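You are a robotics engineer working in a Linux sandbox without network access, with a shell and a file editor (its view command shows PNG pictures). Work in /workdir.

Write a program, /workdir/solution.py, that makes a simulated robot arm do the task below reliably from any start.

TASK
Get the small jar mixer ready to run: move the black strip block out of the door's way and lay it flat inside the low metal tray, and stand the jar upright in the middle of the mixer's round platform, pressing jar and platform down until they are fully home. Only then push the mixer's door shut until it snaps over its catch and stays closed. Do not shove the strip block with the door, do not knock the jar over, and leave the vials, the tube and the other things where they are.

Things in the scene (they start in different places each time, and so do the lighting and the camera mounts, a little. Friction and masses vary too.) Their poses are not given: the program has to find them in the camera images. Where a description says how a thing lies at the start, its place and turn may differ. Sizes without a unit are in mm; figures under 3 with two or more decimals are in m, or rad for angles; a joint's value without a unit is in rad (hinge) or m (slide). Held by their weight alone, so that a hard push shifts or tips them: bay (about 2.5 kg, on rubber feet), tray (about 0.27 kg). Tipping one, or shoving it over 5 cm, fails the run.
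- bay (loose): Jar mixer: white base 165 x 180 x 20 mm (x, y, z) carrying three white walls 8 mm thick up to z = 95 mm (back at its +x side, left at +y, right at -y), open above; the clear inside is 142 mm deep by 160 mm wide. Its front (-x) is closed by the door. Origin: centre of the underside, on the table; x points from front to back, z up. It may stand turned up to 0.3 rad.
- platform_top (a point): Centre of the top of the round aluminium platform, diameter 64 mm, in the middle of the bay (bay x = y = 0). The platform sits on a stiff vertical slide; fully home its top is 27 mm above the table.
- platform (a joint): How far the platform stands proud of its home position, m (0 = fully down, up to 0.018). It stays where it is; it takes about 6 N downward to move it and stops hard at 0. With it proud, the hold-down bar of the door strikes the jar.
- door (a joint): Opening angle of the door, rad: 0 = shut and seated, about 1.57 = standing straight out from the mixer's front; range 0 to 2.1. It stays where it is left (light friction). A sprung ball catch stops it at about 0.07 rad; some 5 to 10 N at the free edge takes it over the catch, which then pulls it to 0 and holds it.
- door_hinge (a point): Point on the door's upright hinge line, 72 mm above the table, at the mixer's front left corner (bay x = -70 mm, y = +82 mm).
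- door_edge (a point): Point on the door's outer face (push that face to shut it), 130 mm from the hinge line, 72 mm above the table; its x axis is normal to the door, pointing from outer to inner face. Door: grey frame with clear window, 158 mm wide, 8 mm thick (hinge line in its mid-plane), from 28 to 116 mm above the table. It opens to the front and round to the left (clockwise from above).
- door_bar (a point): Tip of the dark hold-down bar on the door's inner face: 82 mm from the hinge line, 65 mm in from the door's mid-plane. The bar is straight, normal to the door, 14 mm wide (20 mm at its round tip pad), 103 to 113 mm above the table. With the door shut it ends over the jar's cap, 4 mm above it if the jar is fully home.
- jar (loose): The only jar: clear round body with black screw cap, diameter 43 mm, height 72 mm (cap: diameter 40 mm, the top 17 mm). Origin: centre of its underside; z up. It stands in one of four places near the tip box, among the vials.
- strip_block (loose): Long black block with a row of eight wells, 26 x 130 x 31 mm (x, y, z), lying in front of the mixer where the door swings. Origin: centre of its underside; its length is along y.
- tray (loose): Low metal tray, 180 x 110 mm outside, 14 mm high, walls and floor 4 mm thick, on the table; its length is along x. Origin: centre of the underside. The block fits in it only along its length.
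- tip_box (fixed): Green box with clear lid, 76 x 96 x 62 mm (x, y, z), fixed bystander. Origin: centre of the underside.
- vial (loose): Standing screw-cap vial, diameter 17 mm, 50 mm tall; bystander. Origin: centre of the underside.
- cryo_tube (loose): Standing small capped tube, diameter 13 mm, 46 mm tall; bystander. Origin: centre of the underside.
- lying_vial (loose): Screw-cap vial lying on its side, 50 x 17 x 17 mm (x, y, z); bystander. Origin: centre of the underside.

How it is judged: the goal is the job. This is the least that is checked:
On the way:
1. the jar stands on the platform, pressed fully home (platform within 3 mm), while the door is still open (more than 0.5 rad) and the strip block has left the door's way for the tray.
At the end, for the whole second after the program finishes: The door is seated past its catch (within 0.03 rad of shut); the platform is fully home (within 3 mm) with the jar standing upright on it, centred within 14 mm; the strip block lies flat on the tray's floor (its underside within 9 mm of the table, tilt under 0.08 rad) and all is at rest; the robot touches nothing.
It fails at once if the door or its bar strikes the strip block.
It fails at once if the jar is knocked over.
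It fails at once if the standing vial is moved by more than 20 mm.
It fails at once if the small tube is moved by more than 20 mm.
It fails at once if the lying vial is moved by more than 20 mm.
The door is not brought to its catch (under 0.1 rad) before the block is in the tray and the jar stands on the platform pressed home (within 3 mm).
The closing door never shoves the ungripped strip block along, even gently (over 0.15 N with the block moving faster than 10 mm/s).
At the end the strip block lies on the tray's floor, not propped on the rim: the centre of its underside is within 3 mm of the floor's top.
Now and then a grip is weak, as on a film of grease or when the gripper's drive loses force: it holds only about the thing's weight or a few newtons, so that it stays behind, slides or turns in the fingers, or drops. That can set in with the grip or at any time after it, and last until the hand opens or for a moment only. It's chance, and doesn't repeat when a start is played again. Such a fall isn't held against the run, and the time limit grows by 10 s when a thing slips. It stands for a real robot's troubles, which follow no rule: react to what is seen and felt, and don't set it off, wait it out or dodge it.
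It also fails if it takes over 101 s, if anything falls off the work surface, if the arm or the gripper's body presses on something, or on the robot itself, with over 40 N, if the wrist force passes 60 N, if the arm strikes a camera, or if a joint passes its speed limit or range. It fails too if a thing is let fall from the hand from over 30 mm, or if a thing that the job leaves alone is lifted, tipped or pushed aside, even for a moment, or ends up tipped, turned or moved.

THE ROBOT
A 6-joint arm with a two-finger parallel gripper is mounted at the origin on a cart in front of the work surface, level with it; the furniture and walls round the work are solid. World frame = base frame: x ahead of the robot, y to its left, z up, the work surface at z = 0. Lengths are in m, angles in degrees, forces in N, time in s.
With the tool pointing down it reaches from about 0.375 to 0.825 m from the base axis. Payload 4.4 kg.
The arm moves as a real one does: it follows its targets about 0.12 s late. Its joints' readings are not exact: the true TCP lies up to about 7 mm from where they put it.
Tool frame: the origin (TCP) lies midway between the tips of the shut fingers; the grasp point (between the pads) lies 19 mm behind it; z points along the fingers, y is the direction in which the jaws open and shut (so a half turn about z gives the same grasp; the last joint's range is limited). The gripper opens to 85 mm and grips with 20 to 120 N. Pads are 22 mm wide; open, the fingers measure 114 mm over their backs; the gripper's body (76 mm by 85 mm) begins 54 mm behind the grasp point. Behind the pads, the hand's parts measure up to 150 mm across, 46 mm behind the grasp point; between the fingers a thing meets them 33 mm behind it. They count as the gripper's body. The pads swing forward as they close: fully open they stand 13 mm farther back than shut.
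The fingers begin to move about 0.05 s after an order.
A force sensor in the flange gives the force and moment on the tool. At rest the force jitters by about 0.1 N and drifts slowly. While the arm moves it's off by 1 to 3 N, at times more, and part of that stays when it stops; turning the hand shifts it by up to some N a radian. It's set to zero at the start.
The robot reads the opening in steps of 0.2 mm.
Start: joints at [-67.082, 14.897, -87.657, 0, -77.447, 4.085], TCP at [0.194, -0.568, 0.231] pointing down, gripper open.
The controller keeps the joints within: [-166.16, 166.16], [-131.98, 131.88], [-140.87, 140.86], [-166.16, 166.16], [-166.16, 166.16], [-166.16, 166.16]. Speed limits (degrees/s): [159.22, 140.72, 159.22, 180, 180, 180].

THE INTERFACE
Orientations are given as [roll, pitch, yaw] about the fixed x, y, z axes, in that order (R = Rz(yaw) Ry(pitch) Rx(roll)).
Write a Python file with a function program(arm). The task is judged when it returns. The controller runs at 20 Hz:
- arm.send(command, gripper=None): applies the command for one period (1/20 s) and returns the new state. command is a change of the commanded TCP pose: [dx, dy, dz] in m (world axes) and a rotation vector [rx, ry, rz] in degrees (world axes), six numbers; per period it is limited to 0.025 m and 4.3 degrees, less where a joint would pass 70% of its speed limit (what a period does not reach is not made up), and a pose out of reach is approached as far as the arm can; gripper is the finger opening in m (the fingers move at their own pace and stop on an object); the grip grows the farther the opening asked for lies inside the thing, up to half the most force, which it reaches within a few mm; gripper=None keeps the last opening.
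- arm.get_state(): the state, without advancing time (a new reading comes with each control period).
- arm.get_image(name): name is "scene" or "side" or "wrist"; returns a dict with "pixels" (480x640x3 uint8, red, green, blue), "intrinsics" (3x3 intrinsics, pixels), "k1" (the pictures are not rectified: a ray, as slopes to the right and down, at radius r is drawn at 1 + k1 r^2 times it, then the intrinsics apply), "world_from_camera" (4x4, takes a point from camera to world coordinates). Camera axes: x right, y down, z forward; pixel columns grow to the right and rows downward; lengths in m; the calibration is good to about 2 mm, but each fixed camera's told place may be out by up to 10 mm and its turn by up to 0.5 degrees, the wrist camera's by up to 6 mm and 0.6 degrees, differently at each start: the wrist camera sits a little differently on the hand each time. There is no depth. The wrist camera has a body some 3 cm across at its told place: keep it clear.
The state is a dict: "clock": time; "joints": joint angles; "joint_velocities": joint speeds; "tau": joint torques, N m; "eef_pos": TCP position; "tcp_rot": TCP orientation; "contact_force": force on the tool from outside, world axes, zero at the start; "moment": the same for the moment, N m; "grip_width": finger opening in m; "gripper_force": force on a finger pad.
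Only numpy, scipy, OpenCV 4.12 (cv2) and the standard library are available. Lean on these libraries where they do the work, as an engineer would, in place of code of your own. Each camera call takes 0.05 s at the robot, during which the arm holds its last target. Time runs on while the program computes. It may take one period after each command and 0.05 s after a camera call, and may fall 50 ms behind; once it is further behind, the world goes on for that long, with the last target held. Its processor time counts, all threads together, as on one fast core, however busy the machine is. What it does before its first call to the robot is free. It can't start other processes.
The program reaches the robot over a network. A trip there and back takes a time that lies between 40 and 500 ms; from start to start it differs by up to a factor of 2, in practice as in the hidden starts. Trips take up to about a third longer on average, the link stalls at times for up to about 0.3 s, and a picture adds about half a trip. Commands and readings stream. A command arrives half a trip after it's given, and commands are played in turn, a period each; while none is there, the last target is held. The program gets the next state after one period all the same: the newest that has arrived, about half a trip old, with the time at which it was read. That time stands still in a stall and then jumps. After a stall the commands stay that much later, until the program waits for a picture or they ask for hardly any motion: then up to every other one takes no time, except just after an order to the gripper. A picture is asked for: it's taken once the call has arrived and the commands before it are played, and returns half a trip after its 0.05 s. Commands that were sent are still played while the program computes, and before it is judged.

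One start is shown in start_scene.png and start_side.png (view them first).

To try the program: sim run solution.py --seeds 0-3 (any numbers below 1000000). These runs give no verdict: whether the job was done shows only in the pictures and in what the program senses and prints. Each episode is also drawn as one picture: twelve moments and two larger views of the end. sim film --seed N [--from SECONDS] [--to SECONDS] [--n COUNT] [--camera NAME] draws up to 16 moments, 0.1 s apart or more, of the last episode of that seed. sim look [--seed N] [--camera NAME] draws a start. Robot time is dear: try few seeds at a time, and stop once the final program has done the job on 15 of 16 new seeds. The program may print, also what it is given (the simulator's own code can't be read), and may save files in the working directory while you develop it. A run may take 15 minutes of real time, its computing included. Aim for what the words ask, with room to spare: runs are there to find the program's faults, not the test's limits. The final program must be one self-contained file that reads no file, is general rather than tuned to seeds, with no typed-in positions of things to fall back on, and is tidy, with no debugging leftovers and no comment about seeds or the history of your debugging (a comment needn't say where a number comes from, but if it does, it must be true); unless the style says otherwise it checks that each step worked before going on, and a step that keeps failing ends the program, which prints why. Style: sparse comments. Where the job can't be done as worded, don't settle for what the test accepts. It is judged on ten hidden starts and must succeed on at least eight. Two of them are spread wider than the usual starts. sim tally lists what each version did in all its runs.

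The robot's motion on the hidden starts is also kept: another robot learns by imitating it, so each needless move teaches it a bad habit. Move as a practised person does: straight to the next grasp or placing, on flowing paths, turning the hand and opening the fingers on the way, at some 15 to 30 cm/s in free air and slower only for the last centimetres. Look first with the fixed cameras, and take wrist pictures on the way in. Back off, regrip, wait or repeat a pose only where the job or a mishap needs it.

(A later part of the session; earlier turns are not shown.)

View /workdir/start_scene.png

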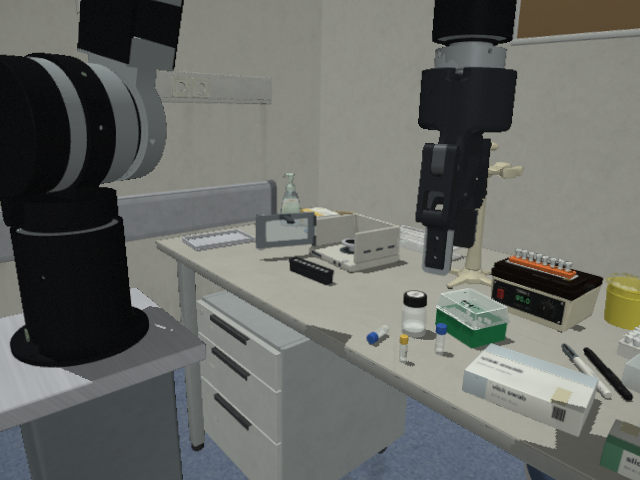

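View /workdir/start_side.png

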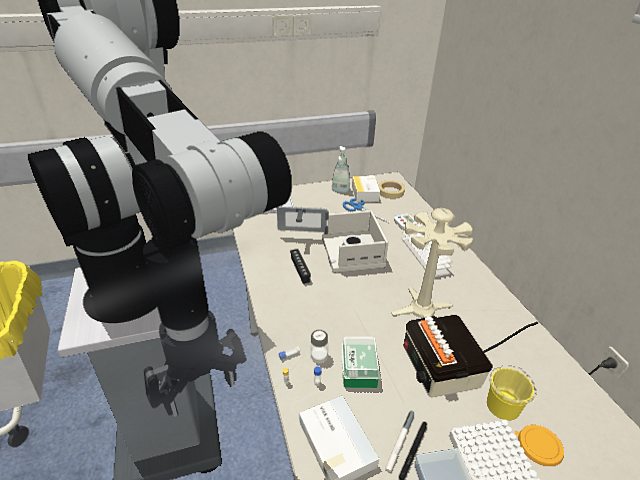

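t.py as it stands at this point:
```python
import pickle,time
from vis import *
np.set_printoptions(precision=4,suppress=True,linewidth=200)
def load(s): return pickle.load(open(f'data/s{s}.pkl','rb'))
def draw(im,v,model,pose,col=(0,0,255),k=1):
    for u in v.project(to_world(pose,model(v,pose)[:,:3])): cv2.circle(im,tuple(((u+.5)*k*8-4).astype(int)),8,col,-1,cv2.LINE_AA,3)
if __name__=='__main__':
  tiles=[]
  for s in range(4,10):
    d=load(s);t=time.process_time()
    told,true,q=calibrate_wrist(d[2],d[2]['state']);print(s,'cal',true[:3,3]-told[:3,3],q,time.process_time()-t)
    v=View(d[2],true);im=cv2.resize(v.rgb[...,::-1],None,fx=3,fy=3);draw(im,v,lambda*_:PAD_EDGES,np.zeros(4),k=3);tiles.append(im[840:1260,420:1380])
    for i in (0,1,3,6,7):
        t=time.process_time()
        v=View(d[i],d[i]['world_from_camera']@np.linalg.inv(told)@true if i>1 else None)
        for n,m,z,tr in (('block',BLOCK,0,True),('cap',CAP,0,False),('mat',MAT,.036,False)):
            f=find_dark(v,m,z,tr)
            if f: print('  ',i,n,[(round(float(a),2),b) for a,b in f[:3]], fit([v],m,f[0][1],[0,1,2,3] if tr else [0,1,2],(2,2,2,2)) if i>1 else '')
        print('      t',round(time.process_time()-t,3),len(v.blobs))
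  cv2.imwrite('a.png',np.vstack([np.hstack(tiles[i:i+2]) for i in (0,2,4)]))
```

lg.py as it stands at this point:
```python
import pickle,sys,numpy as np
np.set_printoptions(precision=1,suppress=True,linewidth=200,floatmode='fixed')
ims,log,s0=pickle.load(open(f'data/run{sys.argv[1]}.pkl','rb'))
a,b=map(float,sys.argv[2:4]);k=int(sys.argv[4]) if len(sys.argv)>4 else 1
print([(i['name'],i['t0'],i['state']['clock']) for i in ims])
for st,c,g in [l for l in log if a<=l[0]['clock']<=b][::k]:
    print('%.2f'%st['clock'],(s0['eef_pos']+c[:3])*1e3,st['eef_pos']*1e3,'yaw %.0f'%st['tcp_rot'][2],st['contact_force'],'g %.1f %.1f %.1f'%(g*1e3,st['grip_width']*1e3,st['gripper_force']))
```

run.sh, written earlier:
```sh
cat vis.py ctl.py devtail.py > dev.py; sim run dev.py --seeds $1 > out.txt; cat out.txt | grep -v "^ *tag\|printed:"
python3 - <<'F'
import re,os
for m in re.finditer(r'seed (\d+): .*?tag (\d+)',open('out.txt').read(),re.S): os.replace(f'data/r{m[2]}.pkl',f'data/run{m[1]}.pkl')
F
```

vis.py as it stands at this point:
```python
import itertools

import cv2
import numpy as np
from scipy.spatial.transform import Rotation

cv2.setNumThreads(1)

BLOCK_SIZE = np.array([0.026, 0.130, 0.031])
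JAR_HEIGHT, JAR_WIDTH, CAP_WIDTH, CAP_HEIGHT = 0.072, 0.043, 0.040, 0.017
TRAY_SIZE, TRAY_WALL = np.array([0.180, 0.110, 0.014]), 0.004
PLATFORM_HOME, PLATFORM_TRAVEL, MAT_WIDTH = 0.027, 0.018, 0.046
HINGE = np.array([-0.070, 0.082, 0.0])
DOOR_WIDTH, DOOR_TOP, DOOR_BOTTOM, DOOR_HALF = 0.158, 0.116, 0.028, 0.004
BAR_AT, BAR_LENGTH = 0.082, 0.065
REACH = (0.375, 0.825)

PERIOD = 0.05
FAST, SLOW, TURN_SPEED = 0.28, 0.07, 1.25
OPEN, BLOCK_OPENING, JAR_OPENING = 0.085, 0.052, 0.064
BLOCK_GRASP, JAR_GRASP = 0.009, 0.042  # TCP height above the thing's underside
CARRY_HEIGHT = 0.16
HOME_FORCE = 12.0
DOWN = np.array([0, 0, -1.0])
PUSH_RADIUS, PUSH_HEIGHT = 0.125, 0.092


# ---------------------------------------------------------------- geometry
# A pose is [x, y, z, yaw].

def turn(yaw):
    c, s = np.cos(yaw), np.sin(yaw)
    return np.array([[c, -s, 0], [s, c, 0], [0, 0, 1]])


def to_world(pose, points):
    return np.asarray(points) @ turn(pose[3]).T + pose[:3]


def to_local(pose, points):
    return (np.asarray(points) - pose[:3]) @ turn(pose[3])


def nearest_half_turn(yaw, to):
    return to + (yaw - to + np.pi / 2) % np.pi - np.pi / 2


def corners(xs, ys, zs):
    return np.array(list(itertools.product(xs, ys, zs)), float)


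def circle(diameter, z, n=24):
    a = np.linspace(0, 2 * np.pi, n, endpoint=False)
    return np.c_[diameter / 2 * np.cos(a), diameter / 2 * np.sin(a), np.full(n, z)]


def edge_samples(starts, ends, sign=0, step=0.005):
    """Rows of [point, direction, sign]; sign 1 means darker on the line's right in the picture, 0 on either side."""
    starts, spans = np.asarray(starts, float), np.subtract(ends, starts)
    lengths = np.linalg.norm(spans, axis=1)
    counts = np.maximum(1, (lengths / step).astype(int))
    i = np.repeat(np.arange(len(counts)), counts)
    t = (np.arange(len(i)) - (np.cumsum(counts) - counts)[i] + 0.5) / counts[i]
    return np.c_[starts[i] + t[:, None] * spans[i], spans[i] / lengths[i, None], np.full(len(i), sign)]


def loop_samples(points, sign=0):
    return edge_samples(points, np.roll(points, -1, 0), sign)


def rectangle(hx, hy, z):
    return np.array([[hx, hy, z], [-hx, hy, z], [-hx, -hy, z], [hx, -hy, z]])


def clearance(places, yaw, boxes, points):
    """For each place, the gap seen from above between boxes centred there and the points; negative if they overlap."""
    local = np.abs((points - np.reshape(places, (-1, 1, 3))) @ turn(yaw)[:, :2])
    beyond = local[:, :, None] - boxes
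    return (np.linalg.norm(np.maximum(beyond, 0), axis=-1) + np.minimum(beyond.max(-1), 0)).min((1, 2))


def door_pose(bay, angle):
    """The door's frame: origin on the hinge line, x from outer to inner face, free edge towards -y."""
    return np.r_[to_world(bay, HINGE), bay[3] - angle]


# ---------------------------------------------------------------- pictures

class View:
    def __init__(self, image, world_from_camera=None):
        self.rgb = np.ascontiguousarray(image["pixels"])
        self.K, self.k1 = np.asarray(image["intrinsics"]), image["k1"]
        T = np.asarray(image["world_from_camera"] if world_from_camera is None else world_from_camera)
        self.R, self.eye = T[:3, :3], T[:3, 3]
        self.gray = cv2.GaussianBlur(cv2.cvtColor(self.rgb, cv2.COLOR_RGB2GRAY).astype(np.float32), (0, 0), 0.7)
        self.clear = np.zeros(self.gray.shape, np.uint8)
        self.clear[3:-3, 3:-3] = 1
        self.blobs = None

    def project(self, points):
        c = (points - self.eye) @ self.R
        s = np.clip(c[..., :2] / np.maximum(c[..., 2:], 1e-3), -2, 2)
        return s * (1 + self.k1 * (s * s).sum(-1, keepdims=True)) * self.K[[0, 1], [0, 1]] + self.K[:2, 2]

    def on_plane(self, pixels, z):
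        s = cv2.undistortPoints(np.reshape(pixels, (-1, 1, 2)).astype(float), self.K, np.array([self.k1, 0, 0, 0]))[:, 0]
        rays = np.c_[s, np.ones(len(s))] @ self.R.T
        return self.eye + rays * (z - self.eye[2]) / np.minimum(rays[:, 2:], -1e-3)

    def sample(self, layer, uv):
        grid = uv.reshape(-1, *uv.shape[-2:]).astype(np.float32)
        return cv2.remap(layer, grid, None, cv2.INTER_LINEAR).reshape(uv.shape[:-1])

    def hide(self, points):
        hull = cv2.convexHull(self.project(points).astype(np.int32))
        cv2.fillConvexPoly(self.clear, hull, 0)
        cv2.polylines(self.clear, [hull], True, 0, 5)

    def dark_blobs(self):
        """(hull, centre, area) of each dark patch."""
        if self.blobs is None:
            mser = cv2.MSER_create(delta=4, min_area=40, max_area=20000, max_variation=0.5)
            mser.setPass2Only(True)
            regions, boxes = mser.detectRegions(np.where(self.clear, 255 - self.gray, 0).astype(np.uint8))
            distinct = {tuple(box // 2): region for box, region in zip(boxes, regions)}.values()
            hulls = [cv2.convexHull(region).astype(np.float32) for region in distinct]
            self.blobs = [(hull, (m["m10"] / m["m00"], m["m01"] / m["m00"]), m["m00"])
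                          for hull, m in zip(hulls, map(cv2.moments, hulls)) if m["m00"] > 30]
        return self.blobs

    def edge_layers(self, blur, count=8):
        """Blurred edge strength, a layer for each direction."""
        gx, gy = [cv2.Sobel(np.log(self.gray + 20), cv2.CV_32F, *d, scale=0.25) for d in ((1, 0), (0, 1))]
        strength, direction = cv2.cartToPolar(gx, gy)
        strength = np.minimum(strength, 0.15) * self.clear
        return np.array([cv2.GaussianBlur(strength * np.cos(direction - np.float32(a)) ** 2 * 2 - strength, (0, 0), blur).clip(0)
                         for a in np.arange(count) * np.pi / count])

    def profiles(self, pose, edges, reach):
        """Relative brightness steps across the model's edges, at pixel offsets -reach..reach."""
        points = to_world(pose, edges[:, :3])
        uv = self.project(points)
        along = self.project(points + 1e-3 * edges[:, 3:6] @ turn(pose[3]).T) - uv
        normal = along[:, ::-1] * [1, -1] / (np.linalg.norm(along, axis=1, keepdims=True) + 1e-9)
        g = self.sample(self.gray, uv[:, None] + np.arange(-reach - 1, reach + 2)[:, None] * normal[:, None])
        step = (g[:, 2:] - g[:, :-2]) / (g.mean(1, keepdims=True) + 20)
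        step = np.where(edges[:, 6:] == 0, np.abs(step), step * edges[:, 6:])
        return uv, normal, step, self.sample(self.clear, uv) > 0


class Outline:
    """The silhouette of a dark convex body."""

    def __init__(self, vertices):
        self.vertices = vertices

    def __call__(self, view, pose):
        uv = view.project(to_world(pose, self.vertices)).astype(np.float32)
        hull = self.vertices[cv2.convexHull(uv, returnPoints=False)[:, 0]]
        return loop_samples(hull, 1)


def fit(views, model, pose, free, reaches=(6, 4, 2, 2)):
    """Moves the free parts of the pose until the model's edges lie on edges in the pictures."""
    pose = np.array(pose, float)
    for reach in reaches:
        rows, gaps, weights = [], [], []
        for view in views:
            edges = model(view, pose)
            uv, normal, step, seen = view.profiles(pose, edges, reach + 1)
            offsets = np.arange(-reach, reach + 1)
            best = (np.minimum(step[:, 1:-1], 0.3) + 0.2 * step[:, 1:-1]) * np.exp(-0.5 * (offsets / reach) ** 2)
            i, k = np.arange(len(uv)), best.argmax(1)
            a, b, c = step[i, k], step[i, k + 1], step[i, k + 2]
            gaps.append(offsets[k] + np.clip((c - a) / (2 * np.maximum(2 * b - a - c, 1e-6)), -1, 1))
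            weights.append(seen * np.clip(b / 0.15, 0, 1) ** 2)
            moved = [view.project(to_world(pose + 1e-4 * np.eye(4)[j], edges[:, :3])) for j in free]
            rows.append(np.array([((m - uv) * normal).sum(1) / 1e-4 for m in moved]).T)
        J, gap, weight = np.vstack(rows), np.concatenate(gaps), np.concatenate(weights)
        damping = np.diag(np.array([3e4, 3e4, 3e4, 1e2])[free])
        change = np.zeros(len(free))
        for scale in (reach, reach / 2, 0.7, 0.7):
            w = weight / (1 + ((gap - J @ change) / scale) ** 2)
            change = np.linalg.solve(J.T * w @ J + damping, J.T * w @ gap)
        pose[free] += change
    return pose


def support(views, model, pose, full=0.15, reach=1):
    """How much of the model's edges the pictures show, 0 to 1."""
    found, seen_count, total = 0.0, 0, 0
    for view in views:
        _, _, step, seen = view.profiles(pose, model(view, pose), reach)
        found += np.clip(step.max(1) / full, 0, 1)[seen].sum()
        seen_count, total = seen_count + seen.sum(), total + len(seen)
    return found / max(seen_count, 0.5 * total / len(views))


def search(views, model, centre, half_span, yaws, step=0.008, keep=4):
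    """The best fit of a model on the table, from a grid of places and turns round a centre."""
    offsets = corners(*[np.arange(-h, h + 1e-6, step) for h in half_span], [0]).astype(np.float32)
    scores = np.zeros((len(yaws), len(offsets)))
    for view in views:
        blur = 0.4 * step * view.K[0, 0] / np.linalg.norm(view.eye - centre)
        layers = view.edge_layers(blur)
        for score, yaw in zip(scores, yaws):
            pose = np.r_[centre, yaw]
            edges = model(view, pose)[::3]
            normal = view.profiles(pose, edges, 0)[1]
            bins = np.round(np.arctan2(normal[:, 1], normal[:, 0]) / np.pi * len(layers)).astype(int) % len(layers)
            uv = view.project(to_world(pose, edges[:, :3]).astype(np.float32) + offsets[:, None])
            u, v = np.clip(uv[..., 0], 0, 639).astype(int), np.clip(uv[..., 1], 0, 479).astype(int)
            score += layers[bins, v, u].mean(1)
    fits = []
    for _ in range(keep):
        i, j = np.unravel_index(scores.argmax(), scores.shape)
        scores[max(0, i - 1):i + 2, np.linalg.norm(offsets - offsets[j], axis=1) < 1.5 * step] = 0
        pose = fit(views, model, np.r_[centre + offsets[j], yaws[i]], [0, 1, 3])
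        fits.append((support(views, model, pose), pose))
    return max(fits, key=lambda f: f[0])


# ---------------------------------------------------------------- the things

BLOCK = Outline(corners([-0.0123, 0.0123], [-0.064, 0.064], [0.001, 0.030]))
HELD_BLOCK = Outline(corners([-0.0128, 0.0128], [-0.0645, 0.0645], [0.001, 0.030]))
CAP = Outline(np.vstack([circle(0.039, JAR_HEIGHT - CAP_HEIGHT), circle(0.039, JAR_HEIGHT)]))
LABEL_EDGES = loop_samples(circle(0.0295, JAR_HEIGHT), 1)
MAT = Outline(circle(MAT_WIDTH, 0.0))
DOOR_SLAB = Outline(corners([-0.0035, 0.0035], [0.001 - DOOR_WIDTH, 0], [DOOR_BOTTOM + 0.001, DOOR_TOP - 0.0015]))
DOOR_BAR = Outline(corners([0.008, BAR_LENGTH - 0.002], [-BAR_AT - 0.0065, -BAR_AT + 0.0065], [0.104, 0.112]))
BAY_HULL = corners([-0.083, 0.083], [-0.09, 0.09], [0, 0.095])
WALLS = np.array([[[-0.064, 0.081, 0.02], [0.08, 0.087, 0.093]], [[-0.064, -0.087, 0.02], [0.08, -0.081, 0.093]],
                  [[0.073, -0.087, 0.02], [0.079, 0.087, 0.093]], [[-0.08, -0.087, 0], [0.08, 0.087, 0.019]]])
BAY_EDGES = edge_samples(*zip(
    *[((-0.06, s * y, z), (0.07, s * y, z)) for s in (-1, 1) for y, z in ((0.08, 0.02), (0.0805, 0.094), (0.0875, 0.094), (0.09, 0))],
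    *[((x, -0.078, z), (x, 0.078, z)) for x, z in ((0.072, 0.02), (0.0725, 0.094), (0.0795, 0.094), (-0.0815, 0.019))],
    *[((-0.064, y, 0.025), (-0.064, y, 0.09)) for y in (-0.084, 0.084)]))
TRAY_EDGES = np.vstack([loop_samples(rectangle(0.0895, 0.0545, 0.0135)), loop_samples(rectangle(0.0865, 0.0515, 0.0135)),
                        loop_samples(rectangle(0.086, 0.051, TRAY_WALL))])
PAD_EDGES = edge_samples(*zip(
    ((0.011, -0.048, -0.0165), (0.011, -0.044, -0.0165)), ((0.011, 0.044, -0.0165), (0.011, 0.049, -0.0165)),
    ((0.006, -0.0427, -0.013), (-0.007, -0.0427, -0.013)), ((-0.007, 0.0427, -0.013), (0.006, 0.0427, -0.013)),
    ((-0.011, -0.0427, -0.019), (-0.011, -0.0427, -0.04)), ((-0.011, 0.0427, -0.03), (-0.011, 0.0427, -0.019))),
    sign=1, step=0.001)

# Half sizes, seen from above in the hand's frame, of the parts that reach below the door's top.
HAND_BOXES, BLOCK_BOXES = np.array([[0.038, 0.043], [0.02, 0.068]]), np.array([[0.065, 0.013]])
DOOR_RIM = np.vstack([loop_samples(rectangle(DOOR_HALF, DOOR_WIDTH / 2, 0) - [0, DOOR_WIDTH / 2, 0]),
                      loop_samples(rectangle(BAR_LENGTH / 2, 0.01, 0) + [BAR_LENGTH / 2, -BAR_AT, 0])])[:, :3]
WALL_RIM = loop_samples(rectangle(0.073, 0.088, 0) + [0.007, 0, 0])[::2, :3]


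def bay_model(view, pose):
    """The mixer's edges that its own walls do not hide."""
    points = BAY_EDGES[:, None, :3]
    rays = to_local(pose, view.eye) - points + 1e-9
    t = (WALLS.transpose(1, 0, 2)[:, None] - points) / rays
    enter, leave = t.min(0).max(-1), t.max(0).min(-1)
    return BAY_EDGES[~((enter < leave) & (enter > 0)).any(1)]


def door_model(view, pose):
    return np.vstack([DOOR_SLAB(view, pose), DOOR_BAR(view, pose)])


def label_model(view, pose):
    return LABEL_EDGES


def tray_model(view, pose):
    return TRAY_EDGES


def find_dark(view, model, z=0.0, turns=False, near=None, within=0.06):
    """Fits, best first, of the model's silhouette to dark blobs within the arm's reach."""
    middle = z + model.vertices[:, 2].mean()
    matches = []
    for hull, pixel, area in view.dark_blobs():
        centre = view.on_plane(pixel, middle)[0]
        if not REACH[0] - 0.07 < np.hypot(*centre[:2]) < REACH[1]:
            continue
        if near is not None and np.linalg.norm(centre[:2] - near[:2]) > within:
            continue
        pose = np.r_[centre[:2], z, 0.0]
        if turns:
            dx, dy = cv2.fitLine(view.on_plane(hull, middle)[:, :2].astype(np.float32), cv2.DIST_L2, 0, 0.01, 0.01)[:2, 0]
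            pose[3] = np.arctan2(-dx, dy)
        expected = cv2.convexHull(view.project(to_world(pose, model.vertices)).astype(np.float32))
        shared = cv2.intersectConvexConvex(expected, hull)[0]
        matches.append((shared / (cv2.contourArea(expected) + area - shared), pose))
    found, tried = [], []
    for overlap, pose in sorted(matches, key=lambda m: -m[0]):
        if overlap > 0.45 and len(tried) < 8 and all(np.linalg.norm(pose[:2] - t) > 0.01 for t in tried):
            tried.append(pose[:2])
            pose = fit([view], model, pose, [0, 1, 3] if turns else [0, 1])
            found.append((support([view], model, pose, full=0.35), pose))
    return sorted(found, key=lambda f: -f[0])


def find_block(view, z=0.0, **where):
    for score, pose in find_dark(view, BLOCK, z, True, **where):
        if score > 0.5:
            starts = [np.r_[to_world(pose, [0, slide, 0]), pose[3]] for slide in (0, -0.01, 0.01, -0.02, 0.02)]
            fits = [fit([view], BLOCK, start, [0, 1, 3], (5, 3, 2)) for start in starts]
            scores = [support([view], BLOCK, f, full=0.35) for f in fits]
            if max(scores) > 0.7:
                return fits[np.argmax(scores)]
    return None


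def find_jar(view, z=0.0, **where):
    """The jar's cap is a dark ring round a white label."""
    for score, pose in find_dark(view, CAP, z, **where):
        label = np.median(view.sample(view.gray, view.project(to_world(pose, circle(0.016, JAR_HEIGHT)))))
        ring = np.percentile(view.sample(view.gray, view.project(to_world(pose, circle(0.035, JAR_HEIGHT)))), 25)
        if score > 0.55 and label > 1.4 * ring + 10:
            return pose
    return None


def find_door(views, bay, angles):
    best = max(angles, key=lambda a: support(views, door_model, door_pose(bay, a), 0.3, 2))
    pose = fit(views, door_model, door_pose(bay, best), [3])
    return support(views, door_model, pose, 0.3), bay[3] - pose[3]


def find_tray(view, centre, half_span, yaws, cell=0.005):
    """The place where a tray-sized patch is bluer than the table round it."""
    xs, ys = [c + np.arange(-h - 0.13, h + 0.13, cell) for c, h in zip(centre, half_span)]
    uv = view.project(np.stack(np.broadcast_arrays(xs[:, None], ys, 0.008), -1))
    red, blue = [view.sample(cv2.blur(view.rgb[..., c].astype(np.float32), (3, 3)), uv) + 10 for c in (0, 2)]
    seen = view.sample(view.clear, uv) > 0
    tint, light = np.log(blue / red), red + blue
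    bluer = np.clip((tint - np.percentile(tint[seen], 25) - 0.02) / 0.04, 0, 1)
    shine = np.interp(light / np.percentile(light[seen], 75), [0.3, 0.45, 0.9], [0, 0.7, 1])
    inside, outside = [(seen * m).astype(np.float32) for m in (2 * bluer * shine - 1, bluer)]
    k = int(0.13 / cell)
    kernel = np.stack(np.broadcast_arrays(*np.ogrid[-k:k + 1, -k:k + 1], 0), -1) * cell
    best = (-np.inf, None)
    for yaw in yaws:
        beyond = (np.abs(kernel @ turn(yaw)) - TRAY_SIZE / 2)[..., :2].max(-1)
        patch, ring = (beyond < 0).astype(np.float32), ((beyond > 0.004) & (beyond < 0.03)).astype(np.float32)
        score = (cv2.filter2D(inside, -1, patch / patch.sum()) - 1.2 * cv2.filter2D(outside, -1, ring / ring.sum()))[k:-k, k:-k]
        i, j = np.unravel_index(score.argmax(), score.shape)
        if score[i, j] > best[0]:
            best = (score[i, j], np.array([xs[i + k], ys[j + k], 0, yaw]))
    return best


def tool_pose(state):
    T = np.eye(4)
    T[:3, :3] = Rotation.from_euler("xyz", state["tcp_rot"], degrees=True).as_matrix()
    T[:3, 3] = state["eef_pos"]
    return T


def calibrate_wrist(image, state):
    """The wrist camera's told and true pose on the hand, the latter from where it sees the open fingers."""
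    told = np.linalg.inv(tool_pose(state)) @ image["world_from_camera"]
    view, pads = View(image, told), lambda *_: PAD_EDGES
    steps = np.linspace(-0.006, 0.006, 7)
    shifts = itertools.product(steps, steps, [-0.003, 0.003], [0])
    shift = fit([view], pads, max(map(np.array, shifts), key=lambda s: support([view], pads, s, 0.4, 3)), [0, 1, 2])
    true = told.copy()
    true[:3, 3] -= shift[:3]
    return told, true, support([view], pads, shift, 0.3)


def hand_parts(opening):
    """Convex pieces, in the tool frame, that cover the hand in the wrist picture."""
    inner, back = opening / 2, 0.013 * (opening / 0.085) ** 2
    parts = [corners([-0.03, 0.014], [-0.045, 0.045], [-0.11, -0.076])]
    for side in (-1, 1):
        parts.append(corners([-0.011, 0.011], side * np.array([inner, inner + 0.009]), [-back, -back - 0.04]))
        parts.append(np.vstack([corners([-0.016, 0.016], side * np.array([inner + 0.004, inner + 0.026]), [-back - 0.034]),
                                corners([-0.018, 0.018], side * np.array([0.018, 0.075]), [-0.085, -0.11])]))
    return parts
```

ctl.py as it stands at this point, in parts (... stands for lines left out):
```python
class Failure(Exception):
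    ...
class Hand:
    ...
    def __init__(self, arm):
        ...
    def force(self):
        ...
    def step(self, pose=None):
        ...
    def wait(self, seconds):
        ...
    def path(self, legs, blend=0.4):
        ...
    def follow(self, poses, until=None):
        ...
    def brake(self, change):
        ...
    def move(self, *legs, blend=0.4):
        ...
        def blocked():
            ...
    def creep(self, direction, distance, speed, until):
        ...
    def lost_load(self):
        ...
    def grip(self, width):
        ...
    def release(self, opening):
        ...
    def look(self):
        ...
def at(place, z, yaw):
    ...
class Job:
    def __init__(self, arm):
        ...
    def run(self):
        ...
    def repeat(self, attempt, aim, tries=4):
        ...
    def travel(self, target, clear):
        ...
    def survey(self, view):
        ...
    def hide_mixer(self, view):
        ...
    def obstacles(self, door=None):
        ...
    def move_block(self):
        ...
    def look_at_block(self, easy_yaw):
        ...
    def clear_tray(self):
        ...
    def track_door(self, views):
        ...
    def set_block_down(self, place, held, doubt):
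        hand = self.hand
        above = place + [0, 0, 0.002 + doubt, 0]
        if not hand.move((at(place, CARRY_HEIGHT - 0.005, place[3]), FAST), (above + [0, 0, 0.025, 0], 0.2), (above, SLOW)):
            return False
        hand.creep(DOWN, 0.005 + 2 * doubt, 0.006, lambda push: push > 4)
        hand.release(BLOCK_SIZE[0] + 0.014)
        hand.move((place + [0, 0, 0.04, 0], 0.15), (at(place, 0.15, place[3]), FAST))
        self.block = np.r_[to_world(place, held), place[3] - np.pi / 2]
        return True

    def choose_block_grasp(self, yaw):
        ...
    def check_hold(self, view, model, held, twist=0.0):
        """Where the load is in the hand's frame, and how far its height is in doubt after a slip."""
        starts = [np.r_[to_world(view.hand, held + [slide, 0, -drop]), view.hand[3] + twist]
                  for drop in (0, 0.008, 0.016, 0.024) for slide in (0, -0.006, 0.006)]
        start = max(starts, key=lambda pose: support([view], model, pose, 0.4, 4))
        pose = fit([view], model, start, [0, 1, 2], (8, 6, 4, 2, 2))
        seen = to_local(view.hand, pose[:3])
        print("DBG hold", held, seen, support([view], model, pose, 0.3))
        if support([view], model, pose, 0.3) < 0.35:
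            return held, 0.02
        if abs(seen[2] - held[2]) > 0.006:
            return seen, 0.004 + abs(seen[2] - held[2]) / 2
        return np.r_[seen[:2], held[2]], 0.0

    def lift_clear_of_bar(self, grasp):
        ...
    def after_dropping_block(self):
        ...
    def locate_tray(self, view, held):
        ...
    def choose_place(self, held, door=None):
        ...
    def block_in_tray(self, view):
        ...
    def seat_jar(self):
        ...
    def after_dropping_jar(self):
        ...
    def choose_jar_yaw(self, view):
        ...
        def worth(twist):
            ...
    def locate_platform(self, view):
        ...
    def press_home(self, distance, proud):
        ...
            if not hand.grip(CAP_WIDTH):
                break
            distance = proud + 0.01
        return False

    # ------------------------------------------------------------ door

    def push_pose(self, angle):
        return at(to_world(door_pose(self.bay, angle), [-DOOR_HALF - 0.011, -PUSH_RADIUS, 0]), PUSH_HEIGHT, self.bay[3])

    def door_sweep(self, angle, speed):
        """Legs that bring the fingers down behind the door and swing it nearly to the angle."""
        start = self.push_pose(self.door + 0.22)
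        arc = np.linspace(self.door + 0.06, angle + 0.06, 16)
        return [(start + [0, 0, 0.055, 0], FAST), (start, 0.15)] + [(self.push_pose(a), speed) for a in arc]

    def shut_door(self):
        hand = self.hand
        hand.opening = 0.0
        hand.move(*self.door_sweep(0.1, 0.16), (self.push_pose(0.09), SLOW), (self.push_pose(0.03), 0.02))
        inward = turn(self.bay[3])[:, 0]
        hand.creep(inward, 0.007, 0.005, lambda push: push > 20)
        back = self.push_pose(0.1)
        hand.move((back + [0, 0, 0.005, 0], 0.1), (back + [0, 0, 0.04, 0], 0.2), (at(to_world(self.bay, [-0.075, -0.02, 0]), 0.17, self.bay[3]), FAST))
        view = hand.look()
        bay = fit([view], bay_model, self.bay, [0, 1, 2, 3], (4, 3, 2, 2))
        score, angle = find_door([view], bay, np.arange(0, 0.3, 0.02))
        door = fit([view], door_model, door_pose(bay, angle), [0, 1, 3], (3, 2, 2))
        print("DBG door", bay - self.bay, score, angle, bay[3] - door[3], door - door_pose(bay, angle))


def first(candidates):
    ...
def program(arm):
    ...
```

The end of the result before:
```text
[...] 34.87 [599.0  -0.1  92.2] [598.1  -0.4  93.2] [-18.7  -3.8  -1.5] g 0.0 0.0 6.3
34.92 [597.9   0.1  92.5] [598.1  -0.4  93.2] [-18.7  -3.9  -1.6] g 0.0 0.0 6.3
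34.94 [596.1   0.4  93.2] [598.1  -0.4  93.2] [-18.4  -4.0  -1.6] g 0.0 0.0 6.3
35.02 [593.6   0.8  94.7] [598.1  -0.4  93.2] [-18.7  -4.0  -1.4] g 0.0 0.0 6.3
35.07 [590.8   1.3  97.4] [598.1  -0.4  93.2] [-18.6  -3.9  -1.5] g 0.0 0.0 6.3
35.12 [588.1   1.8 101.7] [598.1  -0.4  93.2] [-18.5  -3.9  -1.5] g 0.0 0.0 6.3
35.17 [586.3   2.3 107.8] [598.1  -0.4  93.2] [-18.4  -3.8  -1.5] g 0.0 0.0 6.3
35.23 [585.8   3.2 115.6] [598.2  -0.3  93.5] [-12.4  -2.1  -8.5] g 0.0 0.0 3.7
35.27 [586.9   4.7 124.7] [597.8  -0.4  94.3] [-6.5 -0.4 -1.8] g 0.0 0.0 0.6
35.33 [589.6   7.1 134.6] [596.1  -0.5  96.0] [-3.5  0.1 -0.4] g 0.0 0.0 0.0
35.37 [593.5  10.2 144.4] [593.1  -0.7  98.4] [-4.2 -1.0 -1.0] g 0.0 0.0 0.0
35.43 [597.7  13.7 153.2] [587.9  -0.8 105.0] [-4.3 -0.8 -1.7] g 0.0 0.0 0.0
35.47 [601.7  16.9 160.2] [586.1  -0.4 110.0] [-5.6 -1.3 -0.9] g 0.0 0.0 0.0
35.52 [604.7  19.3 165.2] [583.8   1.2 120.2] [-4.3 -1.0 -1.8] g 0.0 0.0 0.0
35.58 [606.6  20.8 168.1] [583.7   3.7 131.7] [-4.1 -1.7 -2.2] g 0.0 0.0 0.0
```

```bash
cd /workdir; python3 - <<'E'
from t import *
o=[]
for s in (5,6):
    ims,log,s0=pickle.load(open(f'data/run{s}.pkl','rb'))
    o.append(np.hstack([cv2.resize(ims[i]['pixels'][0:330,90:490,::-1],None,fx=2.3,fy=2.3,interpolation=cv2.INTER_CUBIC) for i in (-2,-1)]))
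cv2.imwrite('a.png',np.vstack(o))
E
sim film --seed 6 --from 32.4 --to 36.2 --n 12 --camera side
```

View /workdir/a.png

```text
picture: /workdir/pics/part_0_6.png
```

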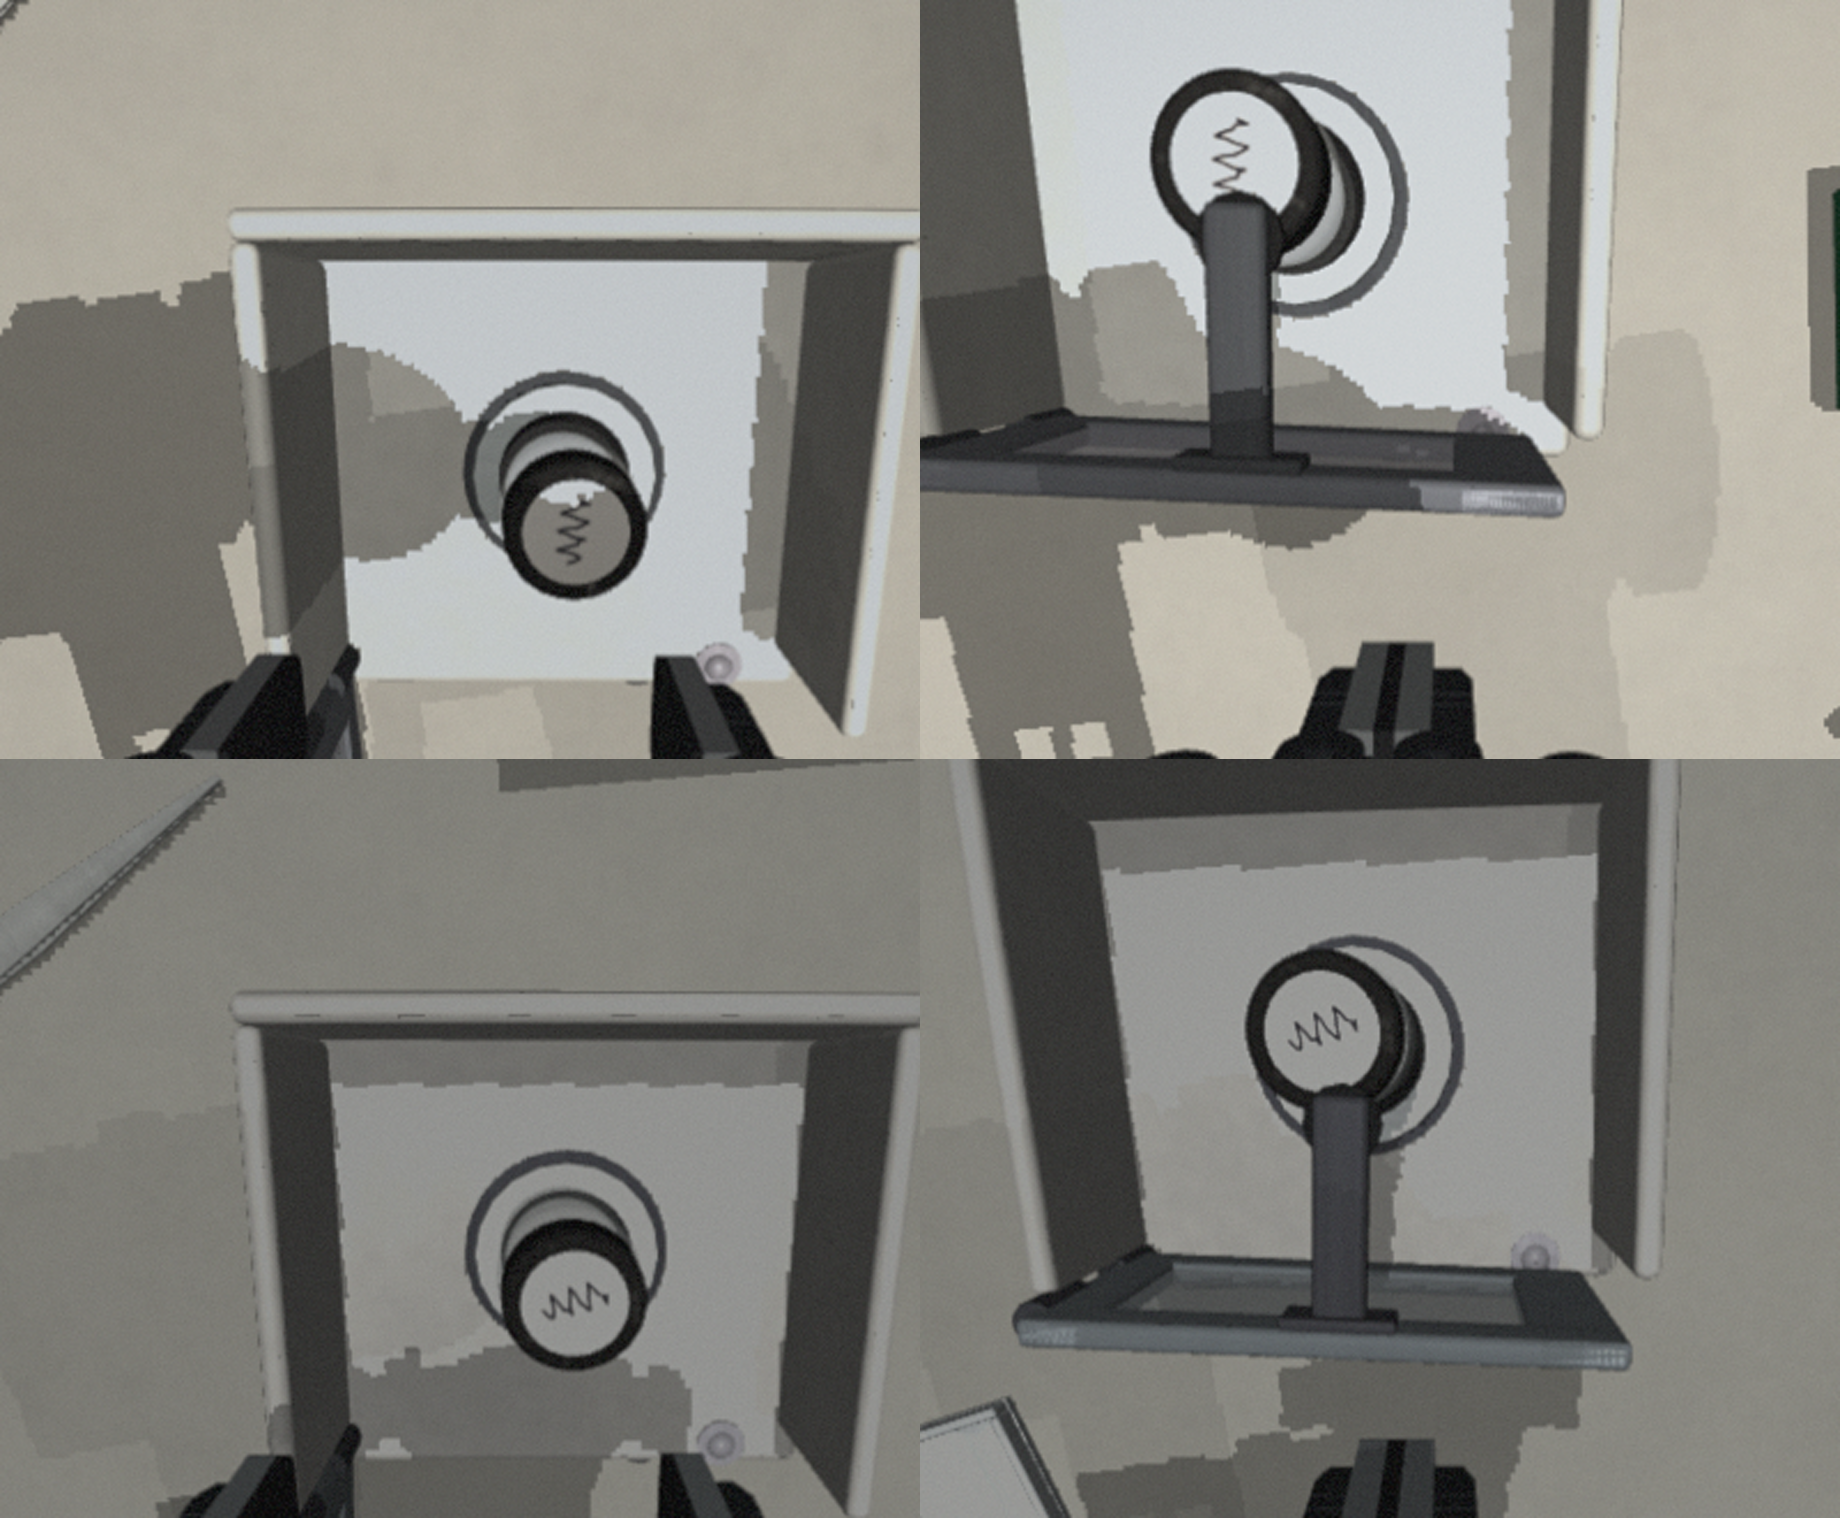

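```bash
cd /workdir; python3 - <<'E'
s=open('vis.py').read()
s=s.replace("circle(0.0295, JAR","circle(0.0287, JAR").replace("PUSH_RADIUS, PUSH_HEIGHT = 0.125, 0.092\n","")
open('vis.py','w').write(s)
s=open('ctl.py').read()
s=s.replace("        return np.r_[seen[:2], held[2]], 0.0","        pose = fit([view], model, at(pose, view.hand[2] + held[2], pose[3]), [0, 1], (4, 3, 2))\n        return to_local(view.hand, pose[:3]), 0.0")
s=s.replace("above = place + [0, 0, 0.002 + doubt, 0]","above = place + [0, 0, 0.0012 + doubt, 0]").replace("hand.creep(DOWN, 0.005 + 2 * doubt, 0.006, lambda push: push > 4)","hand.creep(DOWN, 0.0025 + 2 * doubt, 0.003, lambda push: push > 4)")
a=s.index("    def push_pose");b=s.index("    def door_sweep")
s=s[:a]+'''    def push_pose(self, angle):
        """Shut fingers against the door's outer face.

        The catch can need more force than it takes to slide the mixer, so there they push close to the
        free edge and stroke downward, which presses the mixer onto its feet."""
        radius, height = np.interp(angle, [0.2, 1.2], [0.147, 0.125]), np.interp(angle, [-0.04, 0.09], [0.076, 0.101])
        return at(to_world(door_pose(self.bay, angle), [-DOOR_HALF - 0.011, -radius, 0]), height, self.bay[3])

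'''+s[b:]
s=s.replace("start + [0, 0, 0.055, 0]","start + [0, 0, 0.045, 0]")
s=s.replace('''(self.push_pose(0.03), 0.02))
        inward = turn(self.bay[3])[:, 0]
        hand.creep(inward, 0.007, 0.005, lambda push: push > 20)
''','''(self.push_pose(0.0), 0.045))
        hand.wait(0.5)
        print("DBG x", self.push_pose(0.07), self.push_pose(0))
        inward = turn(self.bay[3])[:, 0]
        hand.creep(inward, 0.003, 0.005, lambda push: push > 12)
''')
open('ctl.py','w').write(s)
E
bash run.sh 6; python3 lg.py 6 31.5 36
```

```text
seed 6: ran (37.37 s, 0.33 s of it while the program computed)
  peaks (forces smoothed over 0.04 s; joint_speed as a share of its limit): {'wrist_N': 39.25, 'joint_speed': 0.33}
    DBG predicted gap 0.008570822533880584
    DBG track 1.6414120088420978 1.6077679477919058 0.7849916094327691
    DBG grasp 0.029941810983328373 [-0.  0.  0.] [-0.1667 -0.0755  0.009 ] 1.6077679477919058
    DBG hold [ 0.      0.     -0.0109] [ 0.0001 -0.0001 -0.0119] 0.884772206427889
    DBG track 1.6077679477919058 1.627944974116321 0.6593175875660228
    DBG tray [0.455  0.2258 0.     0.3   ] [0.465  0.2258 0.     0.26  ] [0.4673 0.2263 0.     0.2472] 0.9080363259049208 1.627944974116321
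    DBG place 0.029105360796400137 [-0.0002  0.0201  0.0149] 5.551115123125783e-17
    DBG block [0.0002 0.021  0.004 ] -1.5648532054417796 1.0 [ 0.4626  0.2466  0.0051 -1.3185]
    DBG hold [ 0.      0.     -0.0431] [-0.0006 -0.     -0.0497] 1.0
    DBG bay [ 0.685   0.0358  0.     -0.0737] [0.6841 0.0364 0.0385 0.    ] [ 0.6839  0.0366  0.     -0.0688] 0.7802340158346219
    DBG jar [-0.0004  0.0002  0.028 ] True
    DBG x [ 0.5845 -0.0203  0.0972 -0.0688] [ 0.5946 -0.0224  0.0837 -0.0688]
    Stopped: the hand ran into something
seed 6 drawn, picture: /workdir/pics/film_16_6.png
1 run
[('wrist', 0.0, 0.1667), ('scene', 0.1667, 0.4083), ('side', 0.4083, 0.6083), ('wrist', 3.3667, 3.8), ('wrist', 9.6333, 9.9167), ('wrist', 14.1667, 14.4917), ('wrist', 18.5417, 18.825), ('wrist', 21.0, 21.4417), ('wrist', 25.125, 25.4083), ('wrist', 30.7083, 31.0083)]
31.52 [598.9 109.1 154.1] [643.7  69.9 150.2] yaw -4 [-5.6 -2.9 -1.5] g 0.0 14.5 0.0
31.56 [587.9 117.6 153.1] [636.2  75.1 149.4] yaw -4 [-5.6 -2.2 -3.2] g 0.0 8.2 0.0
31.57 [576.8 126.1 152.2] [633.1  77.2 149.4] yaw -4 [-6.2 -2.6 -2.0] g 0.0 5.7 0.0
31.67 [565.7 134.6 151.2] [616.9  89.9 150.1] yaw -4 [-4.1 -0.7 -2.0] g 0.0 0.0 0.0
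31.71 [554.7 143.1 150.2] [608.9  96.6 150.4] yaw -4 [-4.4 -0.5 -0.0] g 0.0 0.0 0.0
31.76 [543.8 151.6 149.1] [598.3 105.0 150.4] yaw -4 [-5.4 -2.1 -0.2] g 0.0 0.0 0.0
31.80 [533.4 159.5 147.7] [589.1 112.2 150.2] yaw -4 [-6.6 -1.0  0.9] g 0.0 0.0 0.0
31.87 [524.4 166.5 145.6] [574.0 123.7 149.6] yaw -4 [-3.8 -2.4  1.3] g 0.0 0.0 0.0
31.92 [517.2 172.0 142.3] [562.8 132.2 149.0] yaw -4 [-4.6 -0.4  0.7] g 0.0 0.0 0.0
31.95 [512.1 175.9 137.8] [555.4 137.9 148.5] yaw -4 [-6.3 -0.6  0.4] g 0.0 0.0 0.0
32.02 [509.1 178.3 132.1] [541.0 149.0 147.4] yaw -4 [-6.1  1.0  1.3] g 0.0 0.0 0.0
32.06 [507.6 179.2 125.5] [532.6 155.6 146.4] yaw -4 [-3.4  0.7  0.7] g 0.0 0.0 0.0
32.11 [507.0 179.1 118.8] [523.5 162.8 145.0] yaw -4 [-4.3 -0.4  1.7] g 0.0 0.0 0.0
32.17 [506.4 177.8 112.7] [514.9 169.8 142.4] yaw -4 [-5.0  0.3  1.0] g 0.0 0.0 0.0
32.22 [505.4 175.2 107.8] [510.0 174.3 139.1] yaw -4 [-6.4 -0.5  0.6] g 0.0 0.0 0.0
32.27 [503.9 171.1 104.3] [507.6 177.4 134.6] yaw -4 [-5.8 -0.7  0.3] g 0.0 0.0 0.0
32.31 [502.0 165.6 102.3] [507.0 178.7 130.4] yaw -4 [-5.4 -1.2  1.8] g 0.0 0.0 0.0
32.36 [499.9 159.0 101.3] [507.0 179.0 124.6] yaw -4 [-4.1 -1.5  2.4] g 0.0 0.0 0.0
32.41 [498.0 151.6 101.0] [506.4 178.8 118.3] yaw -4 [-4.0 -0.4  1.4] g 0.0 0.0 0.0
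32.46 [496.5 143.9 101.0] [505.4 177.6 111.8] yaw -4 [-4.8  1.0  0.9] g 0.0 0.0 0.0
32.51 [495.4 136.0 101.0] [503.7 174.6 105.6] yaw -4 [-4.3 -0.1  0.0] g 0.0 0.0 0.0
32.55 [494.8 128.1 101.0] [501.7 170.4 101.2] yaw -4 [-5.0 -0.3  0.3] g 0.0 0.0 0.0
32.61 [494.7 120.1 101.0] [498.0 162.5  96.2] yaw -4 [-4.5  0.4  0.5] g 0.0 0.0 0.0
32.67 [494.9 112.1 101.0] [494.6 153.2  93.5] yaw -4 [-4.0 -1.6  0.3] g 0.0 -0.0 0.0
32.72 [495.4 104.2 101.0] [492.6 144.9  93.5] yaw -4 [-4.6  1.0 -2.7] g 0.0 -0.0 0.6
32.77 [496.2  96.2 101.0] [491.9 136.8  95.4] yaw -4 [-4.6  0.0 -2.0] g 0.0 -0.0 0.4
32.78 [497.3  88.3 101.0] [492.0 134.1  96.3] yaw -4 [-4.7  0.6 -2.9] g 0.0 -0.0 0.3
32.84 [498.6  80.5 101.0] [493.1 125.2 100.0] yaw -4 [-5.6  2.2  0.3] g 0.0 -0.0 0.3
32.92 [500.3  72.7 101.0] [495.6 113.9 104.2] yaw -4 [-4.4  1.4 -1.2] g 0.0 -0.0 0.2
32.97 [502.4  65.0 101.0] [497.1 106.2 105.8] yaw -4 [-4.2  1.3  0.2] g 0.0 -0.0 0.3
33.02 [505.0  57.5 101.0] [498.4  98.4 106.3] yaw -4 [-4.2  1.7  0.6] g 0.0 -0.0 0.3
33.06 [508.0  50.2 101.0] [499.2  91.8 106.1] yaw -4 [-4.5  0.6  2.3] g 0.0 -0.0 0.4
33.12 [511.4  43.0 101.0] [500.3  82.5 105.7] yaw -4 [-4.6  0.7  1.2] g 0.0 -0.0 0.3
33.17 [515.3  36.1 101.0] [501.6  74.5 105.7] yaw -4 [-4.6  0.1  1.3] g 0.0 -0.0 0.3
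33.20 [519.6  29.4 101.0] [502.3  69.2 105.7] yaw -4 [-5.2  0.6  1.7] g 0.0 -0.0 0.3
33.27 [524.3  22.9 101.0] [503.3  58.6 104.9] yaw -4 [-4.3  0.8  1.2] g 0.0 -0.0 0.3
33.32 [529.3  16.7 101.0] [504.5  50.9 104.0] yaw -4 [-5.5  0.9  0.4] g 0.0 -0.0 0.3
33.35 [534.6  10.9 101.0] [505.9  46.0 103.7] yaw -4 [-5.6 -0.1  0.3] g 0.0 -0.0 0.3
33.40 [540.4   5.3 101.0] [509.4  38.9 103.6] yaw -4 [-6.4 -0.1 -0.2] g 0.0 -0.0 0.3
33.47 [546.4   0.2 101.0] [516.5  30.2 104.0] yaw -4 [-5.3 -0.1 -0.1] g 0.0 -0.0 0.3
33.51 [552.6  -4.6 101.0] [521.9  25.0 104.2] yaw -4 [-5.4  1.1 -0.2] g 0.0 -0.0 0.3
33.55 [558.7  -8.7 101.0] [527.2  20.0 104.1] yaw -4 [-4.9  1.0  0.3] g 0.0 -0.0 0.3
33.61 [564.6 -12.2 101.0] [533.6  13.1 103.4] yaw -4 [-5.6 -0.1  1.9] g 0.0 -0.0 0.3
33.66 [569.9 -14.9 100.9] [539.0   7.5 102.3] yaw -4 [-7.0  1.0  0.8] g 0.0 -0.0 0.3
33.71 [574.3 -16.9 100.7] [544.6   2.1 101.2] yaw -4 [-5.2  0.1  0.7] g 0.0 -0.0 0.3
33.77 [577.9 -18.2 100.3] [551.1  -3.7 100.2] yaw -4 [-4.7  1.0 -0.5] g 0.0 -0.0 0.3
33.77 [580.6 -19.1  99.5] [552.0  -4.5 100.0] yaw -4 [-4.0  1.4  0.4] g 0.0 -0.0 0.3
33.87 [582.7 -19.7  98.3] [562.7 -12.0  99.3] yaw -4 [-3.9 -0.2  0.4] g 0.0 -0.0 0.2
33.91 [584.4 -20.1  96.9] [567.5 -14.6  99.2] yaw -4 [-5.1  1.2  1.5] g 0.0 -0.0 0.2
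33.97 [585.9 -20.5  95.2] [573.4 -17.4  98.9] yaw -4 [-4.2 -0.3  0.5] g 0.0 -0.0 0.2
33.99 [587.3 -20.8  93.5] [575.5 -18.3  98.7] yaw -4 [-5.4  0.6  1.2] g 0.0 -0.0 0.2
34.04 [588.6 -21.1  91.7] [579.0 -19.4  98.3] yaw -4 [-4.3 -0.6  1.0] g 0.0 -0.0 0.2
34.11 [590.0 -21.4  89.9] [582.5 -20.2  97.4] yaw -4 [-4.2 -1.1  0.3] g 0.0 -0.0 0.2
34.16 [591.2 -21.7  88.2] [584.0 -20.4  96.6] yaw -4 [-4.3 -0.9  0.1] g 0.0 -0.0 0.2
34.22 [592.4 -21.9  86.7] [584.9 -20.6  95.6] yaw -4 [-9.5 -1.1  5.0] g 0.0 -0.0 2.4
34.26 [593.3 -22.1  85.5] [585.3 -20.7  94.8] yaw -4 [-13.5  -0.9   9.7] g 0.0 -0.0 4.6
34.29 [593.9 -22.2  84.6] [585.6 -20.8  94.2] yaw -4 [-17.6  -0.7  13.7] g 0.0 -0.0 6.6
34.33 [594.3 -22.3  84.1] [586.1 -21.0  93.2] yaw -4 [-17.0  -1.1  12.7] g 0.0 -0.0 5.8
34.42 [594.5 -22.4  83.8] [587.1 -21.5  91.1] yaw -4 [-13.1  -0.2  10.0] g 0.0 -0.0 4.5
34.47 [594.6 -22.4  83.7] [588.2 -21.8  89.5] yaw -4 [-12.2  -0.4   8.5] g 0.0 0.0 3.9
34.52 [594.6 -22.4  83.7] [589.5 -22.0  87.9] yaw -4 [-10.4  -1.4   5.6] g 0.0 0.0 2.7
34.57 [594.6 -22.4  83.7] [590.3 -22.2  86.4] yaw -4 [-9.9 -0.3  5.5] g 0.0 0.0 2.4
34.61 [594.6 -22.4  83.7] [590.7 -22.3  85.4] yaw -4 [-9.1 -0.4  4.6] g 0.0 0.0 2.3
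34.65 [594.6 -22.4  83.7] [590.9 -22.3  84.7] yaw -4 [-9.2 -0.2  4.9] g 0.0 0.0 2.2
34.72 [594.6 -22.4  83.7] [591.8 -22.4  84.1] yaw -4 [-8.7 -0.8  4.2] g 0.0 0.0 1.8
34.75 [594.6 -22.4  83.7] [592.3 -22.4  84.1] yaw -4 [-8.6 -1.4  3.2] g 0.0 0.0 1.7
34.80 [594.6 -22.4  83.7] [592.8 -22.5  84.1] yaw -4 [-8.5 -1.9  1.3] g 0.0 0.0 1.4
34.85 [594.6 -22.4  83.7] [593.1 -22.5  84.1] yaw -4 [-7.9 -1.4  0.6] g 0.0 0.0 1.2
34.92 [594.6 -22.4  83.7] [593.5 -22.6  84.1] yaw -4 [-7.3 -1.0 -1.4] g 0.0 0.0 1.0
34.92 [594.6 -22.4  83.7] [593.5 -22.6  84.2] yaw -4 [-7.7 -0.9 -1.4] g 0.0 0.0 1.1
34.98 [594.6 -22.4  83.7] [593.8 -22.6  84.2] yaw -4 [-7.1 -0.9 -2.4] g 0.0 0.0 1.0
35.05 [594.9 -22.4  83.7] [594.0 -22.6  84.2] yaw -4 [-7.2 -0.9 -1.9] g 0.0 0.0 1.0
35.10 [595.1 -22.4  83.7] [594.2 -22.6  84.3] yaw -4 [-6.7 -0.6 -1.6] g 0.0 0.0 0.9
35.16 [595.4 -22.4  83.7] [594.4 -22.6  84.4] yaw -4 [-6.7 -0.5 -1.6] g 0.0 0.0 0.8
35.21 [595.6 -22.5  83.7] [594.6 -22.6  84.5] yaw -4 [-6.3 -0.3 -1.5] g 0.0 0.0 0.7
35.26 [595.9 -22.5  83.7] [594.7 -22.6  84.5] yaw -4 [-6.4 -0.5 -1.5] g 0.0 0.0 0.6
35.31 [596.1 -22.5  83.7] [594.9 -22.7  84.7] yaw -4 [-6.5 -0.1 -1.4] g 0.0 0.0 0.6
35.35 [596.4 -22.5  83.7] [595.2 -22.7  84.9] yaw -4 [-6.1 -0.2 -1.6] g 0.0 0.0 0.6
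35.42 [596.6 -22.5  83.7] [595.8 -22.7  85.2] yaw -4 [-5.5 -0.3 -1.4] g 0.0 0.0 0.7
35.45 [596.9 -22.6  83.7] [596.0 -22.7  85.3] yaw -4 [-11.4   0.2  -1.5] g 0.0 0.0 3.6
35.50 [597.1 -22.6  83.7] [596.1 -22.8  85.1] yaw -4 [-19.2  -0.3   9.2] g 0.0 0.0 7.3
35.57 [596.6 -22.5  83.7] [596.3 -22.9  84.8] yaw -4 [-29.3   2.9  22.4] g 0.0 0.0 12.5
35.61 [596.6 -22.5  83.8] [596.4 -22.9  84.8] yaw -4 [-36.4   1.7  27.8] g 0.0 0.0 16.0
35.64 [596.6 -22.5  85.6] [596.6 -23.0  84.8] yaw -4 [-32.2  -2.2  27.1] g 0.0 0.0 13.8
35.71 [596.6 -22.5  91.3] [597.1 -23.1  84.9] yaw -4 [-29.5  -0.7  21.0] g 0.0 0.0 12.5
35.74 [596.6 -22.5  98.8] [597.3 -23.1  84.9] yaw -4 [-28.5  -1.6  19.6] g 0.0 0.0 11.9
35.81 [596.6 -22.5 106.3] [597.4 -23.2  84.9] yaw -4 [-29.3  -1.7  21.6] g 0.0 0.0 12.2
35.86 [596.6 -22.5 111.9] [597.4 -23.2  84.9] yaw -4 [-29.2  -1.6  21.5] g 0.0 0.0 12.2
35.92 [596.6 -22.5 113.8] [597.1 -23.1  85.0] yaw -4 [-15.9   0.2  11.9] g 0.0 0.0 5.7
```

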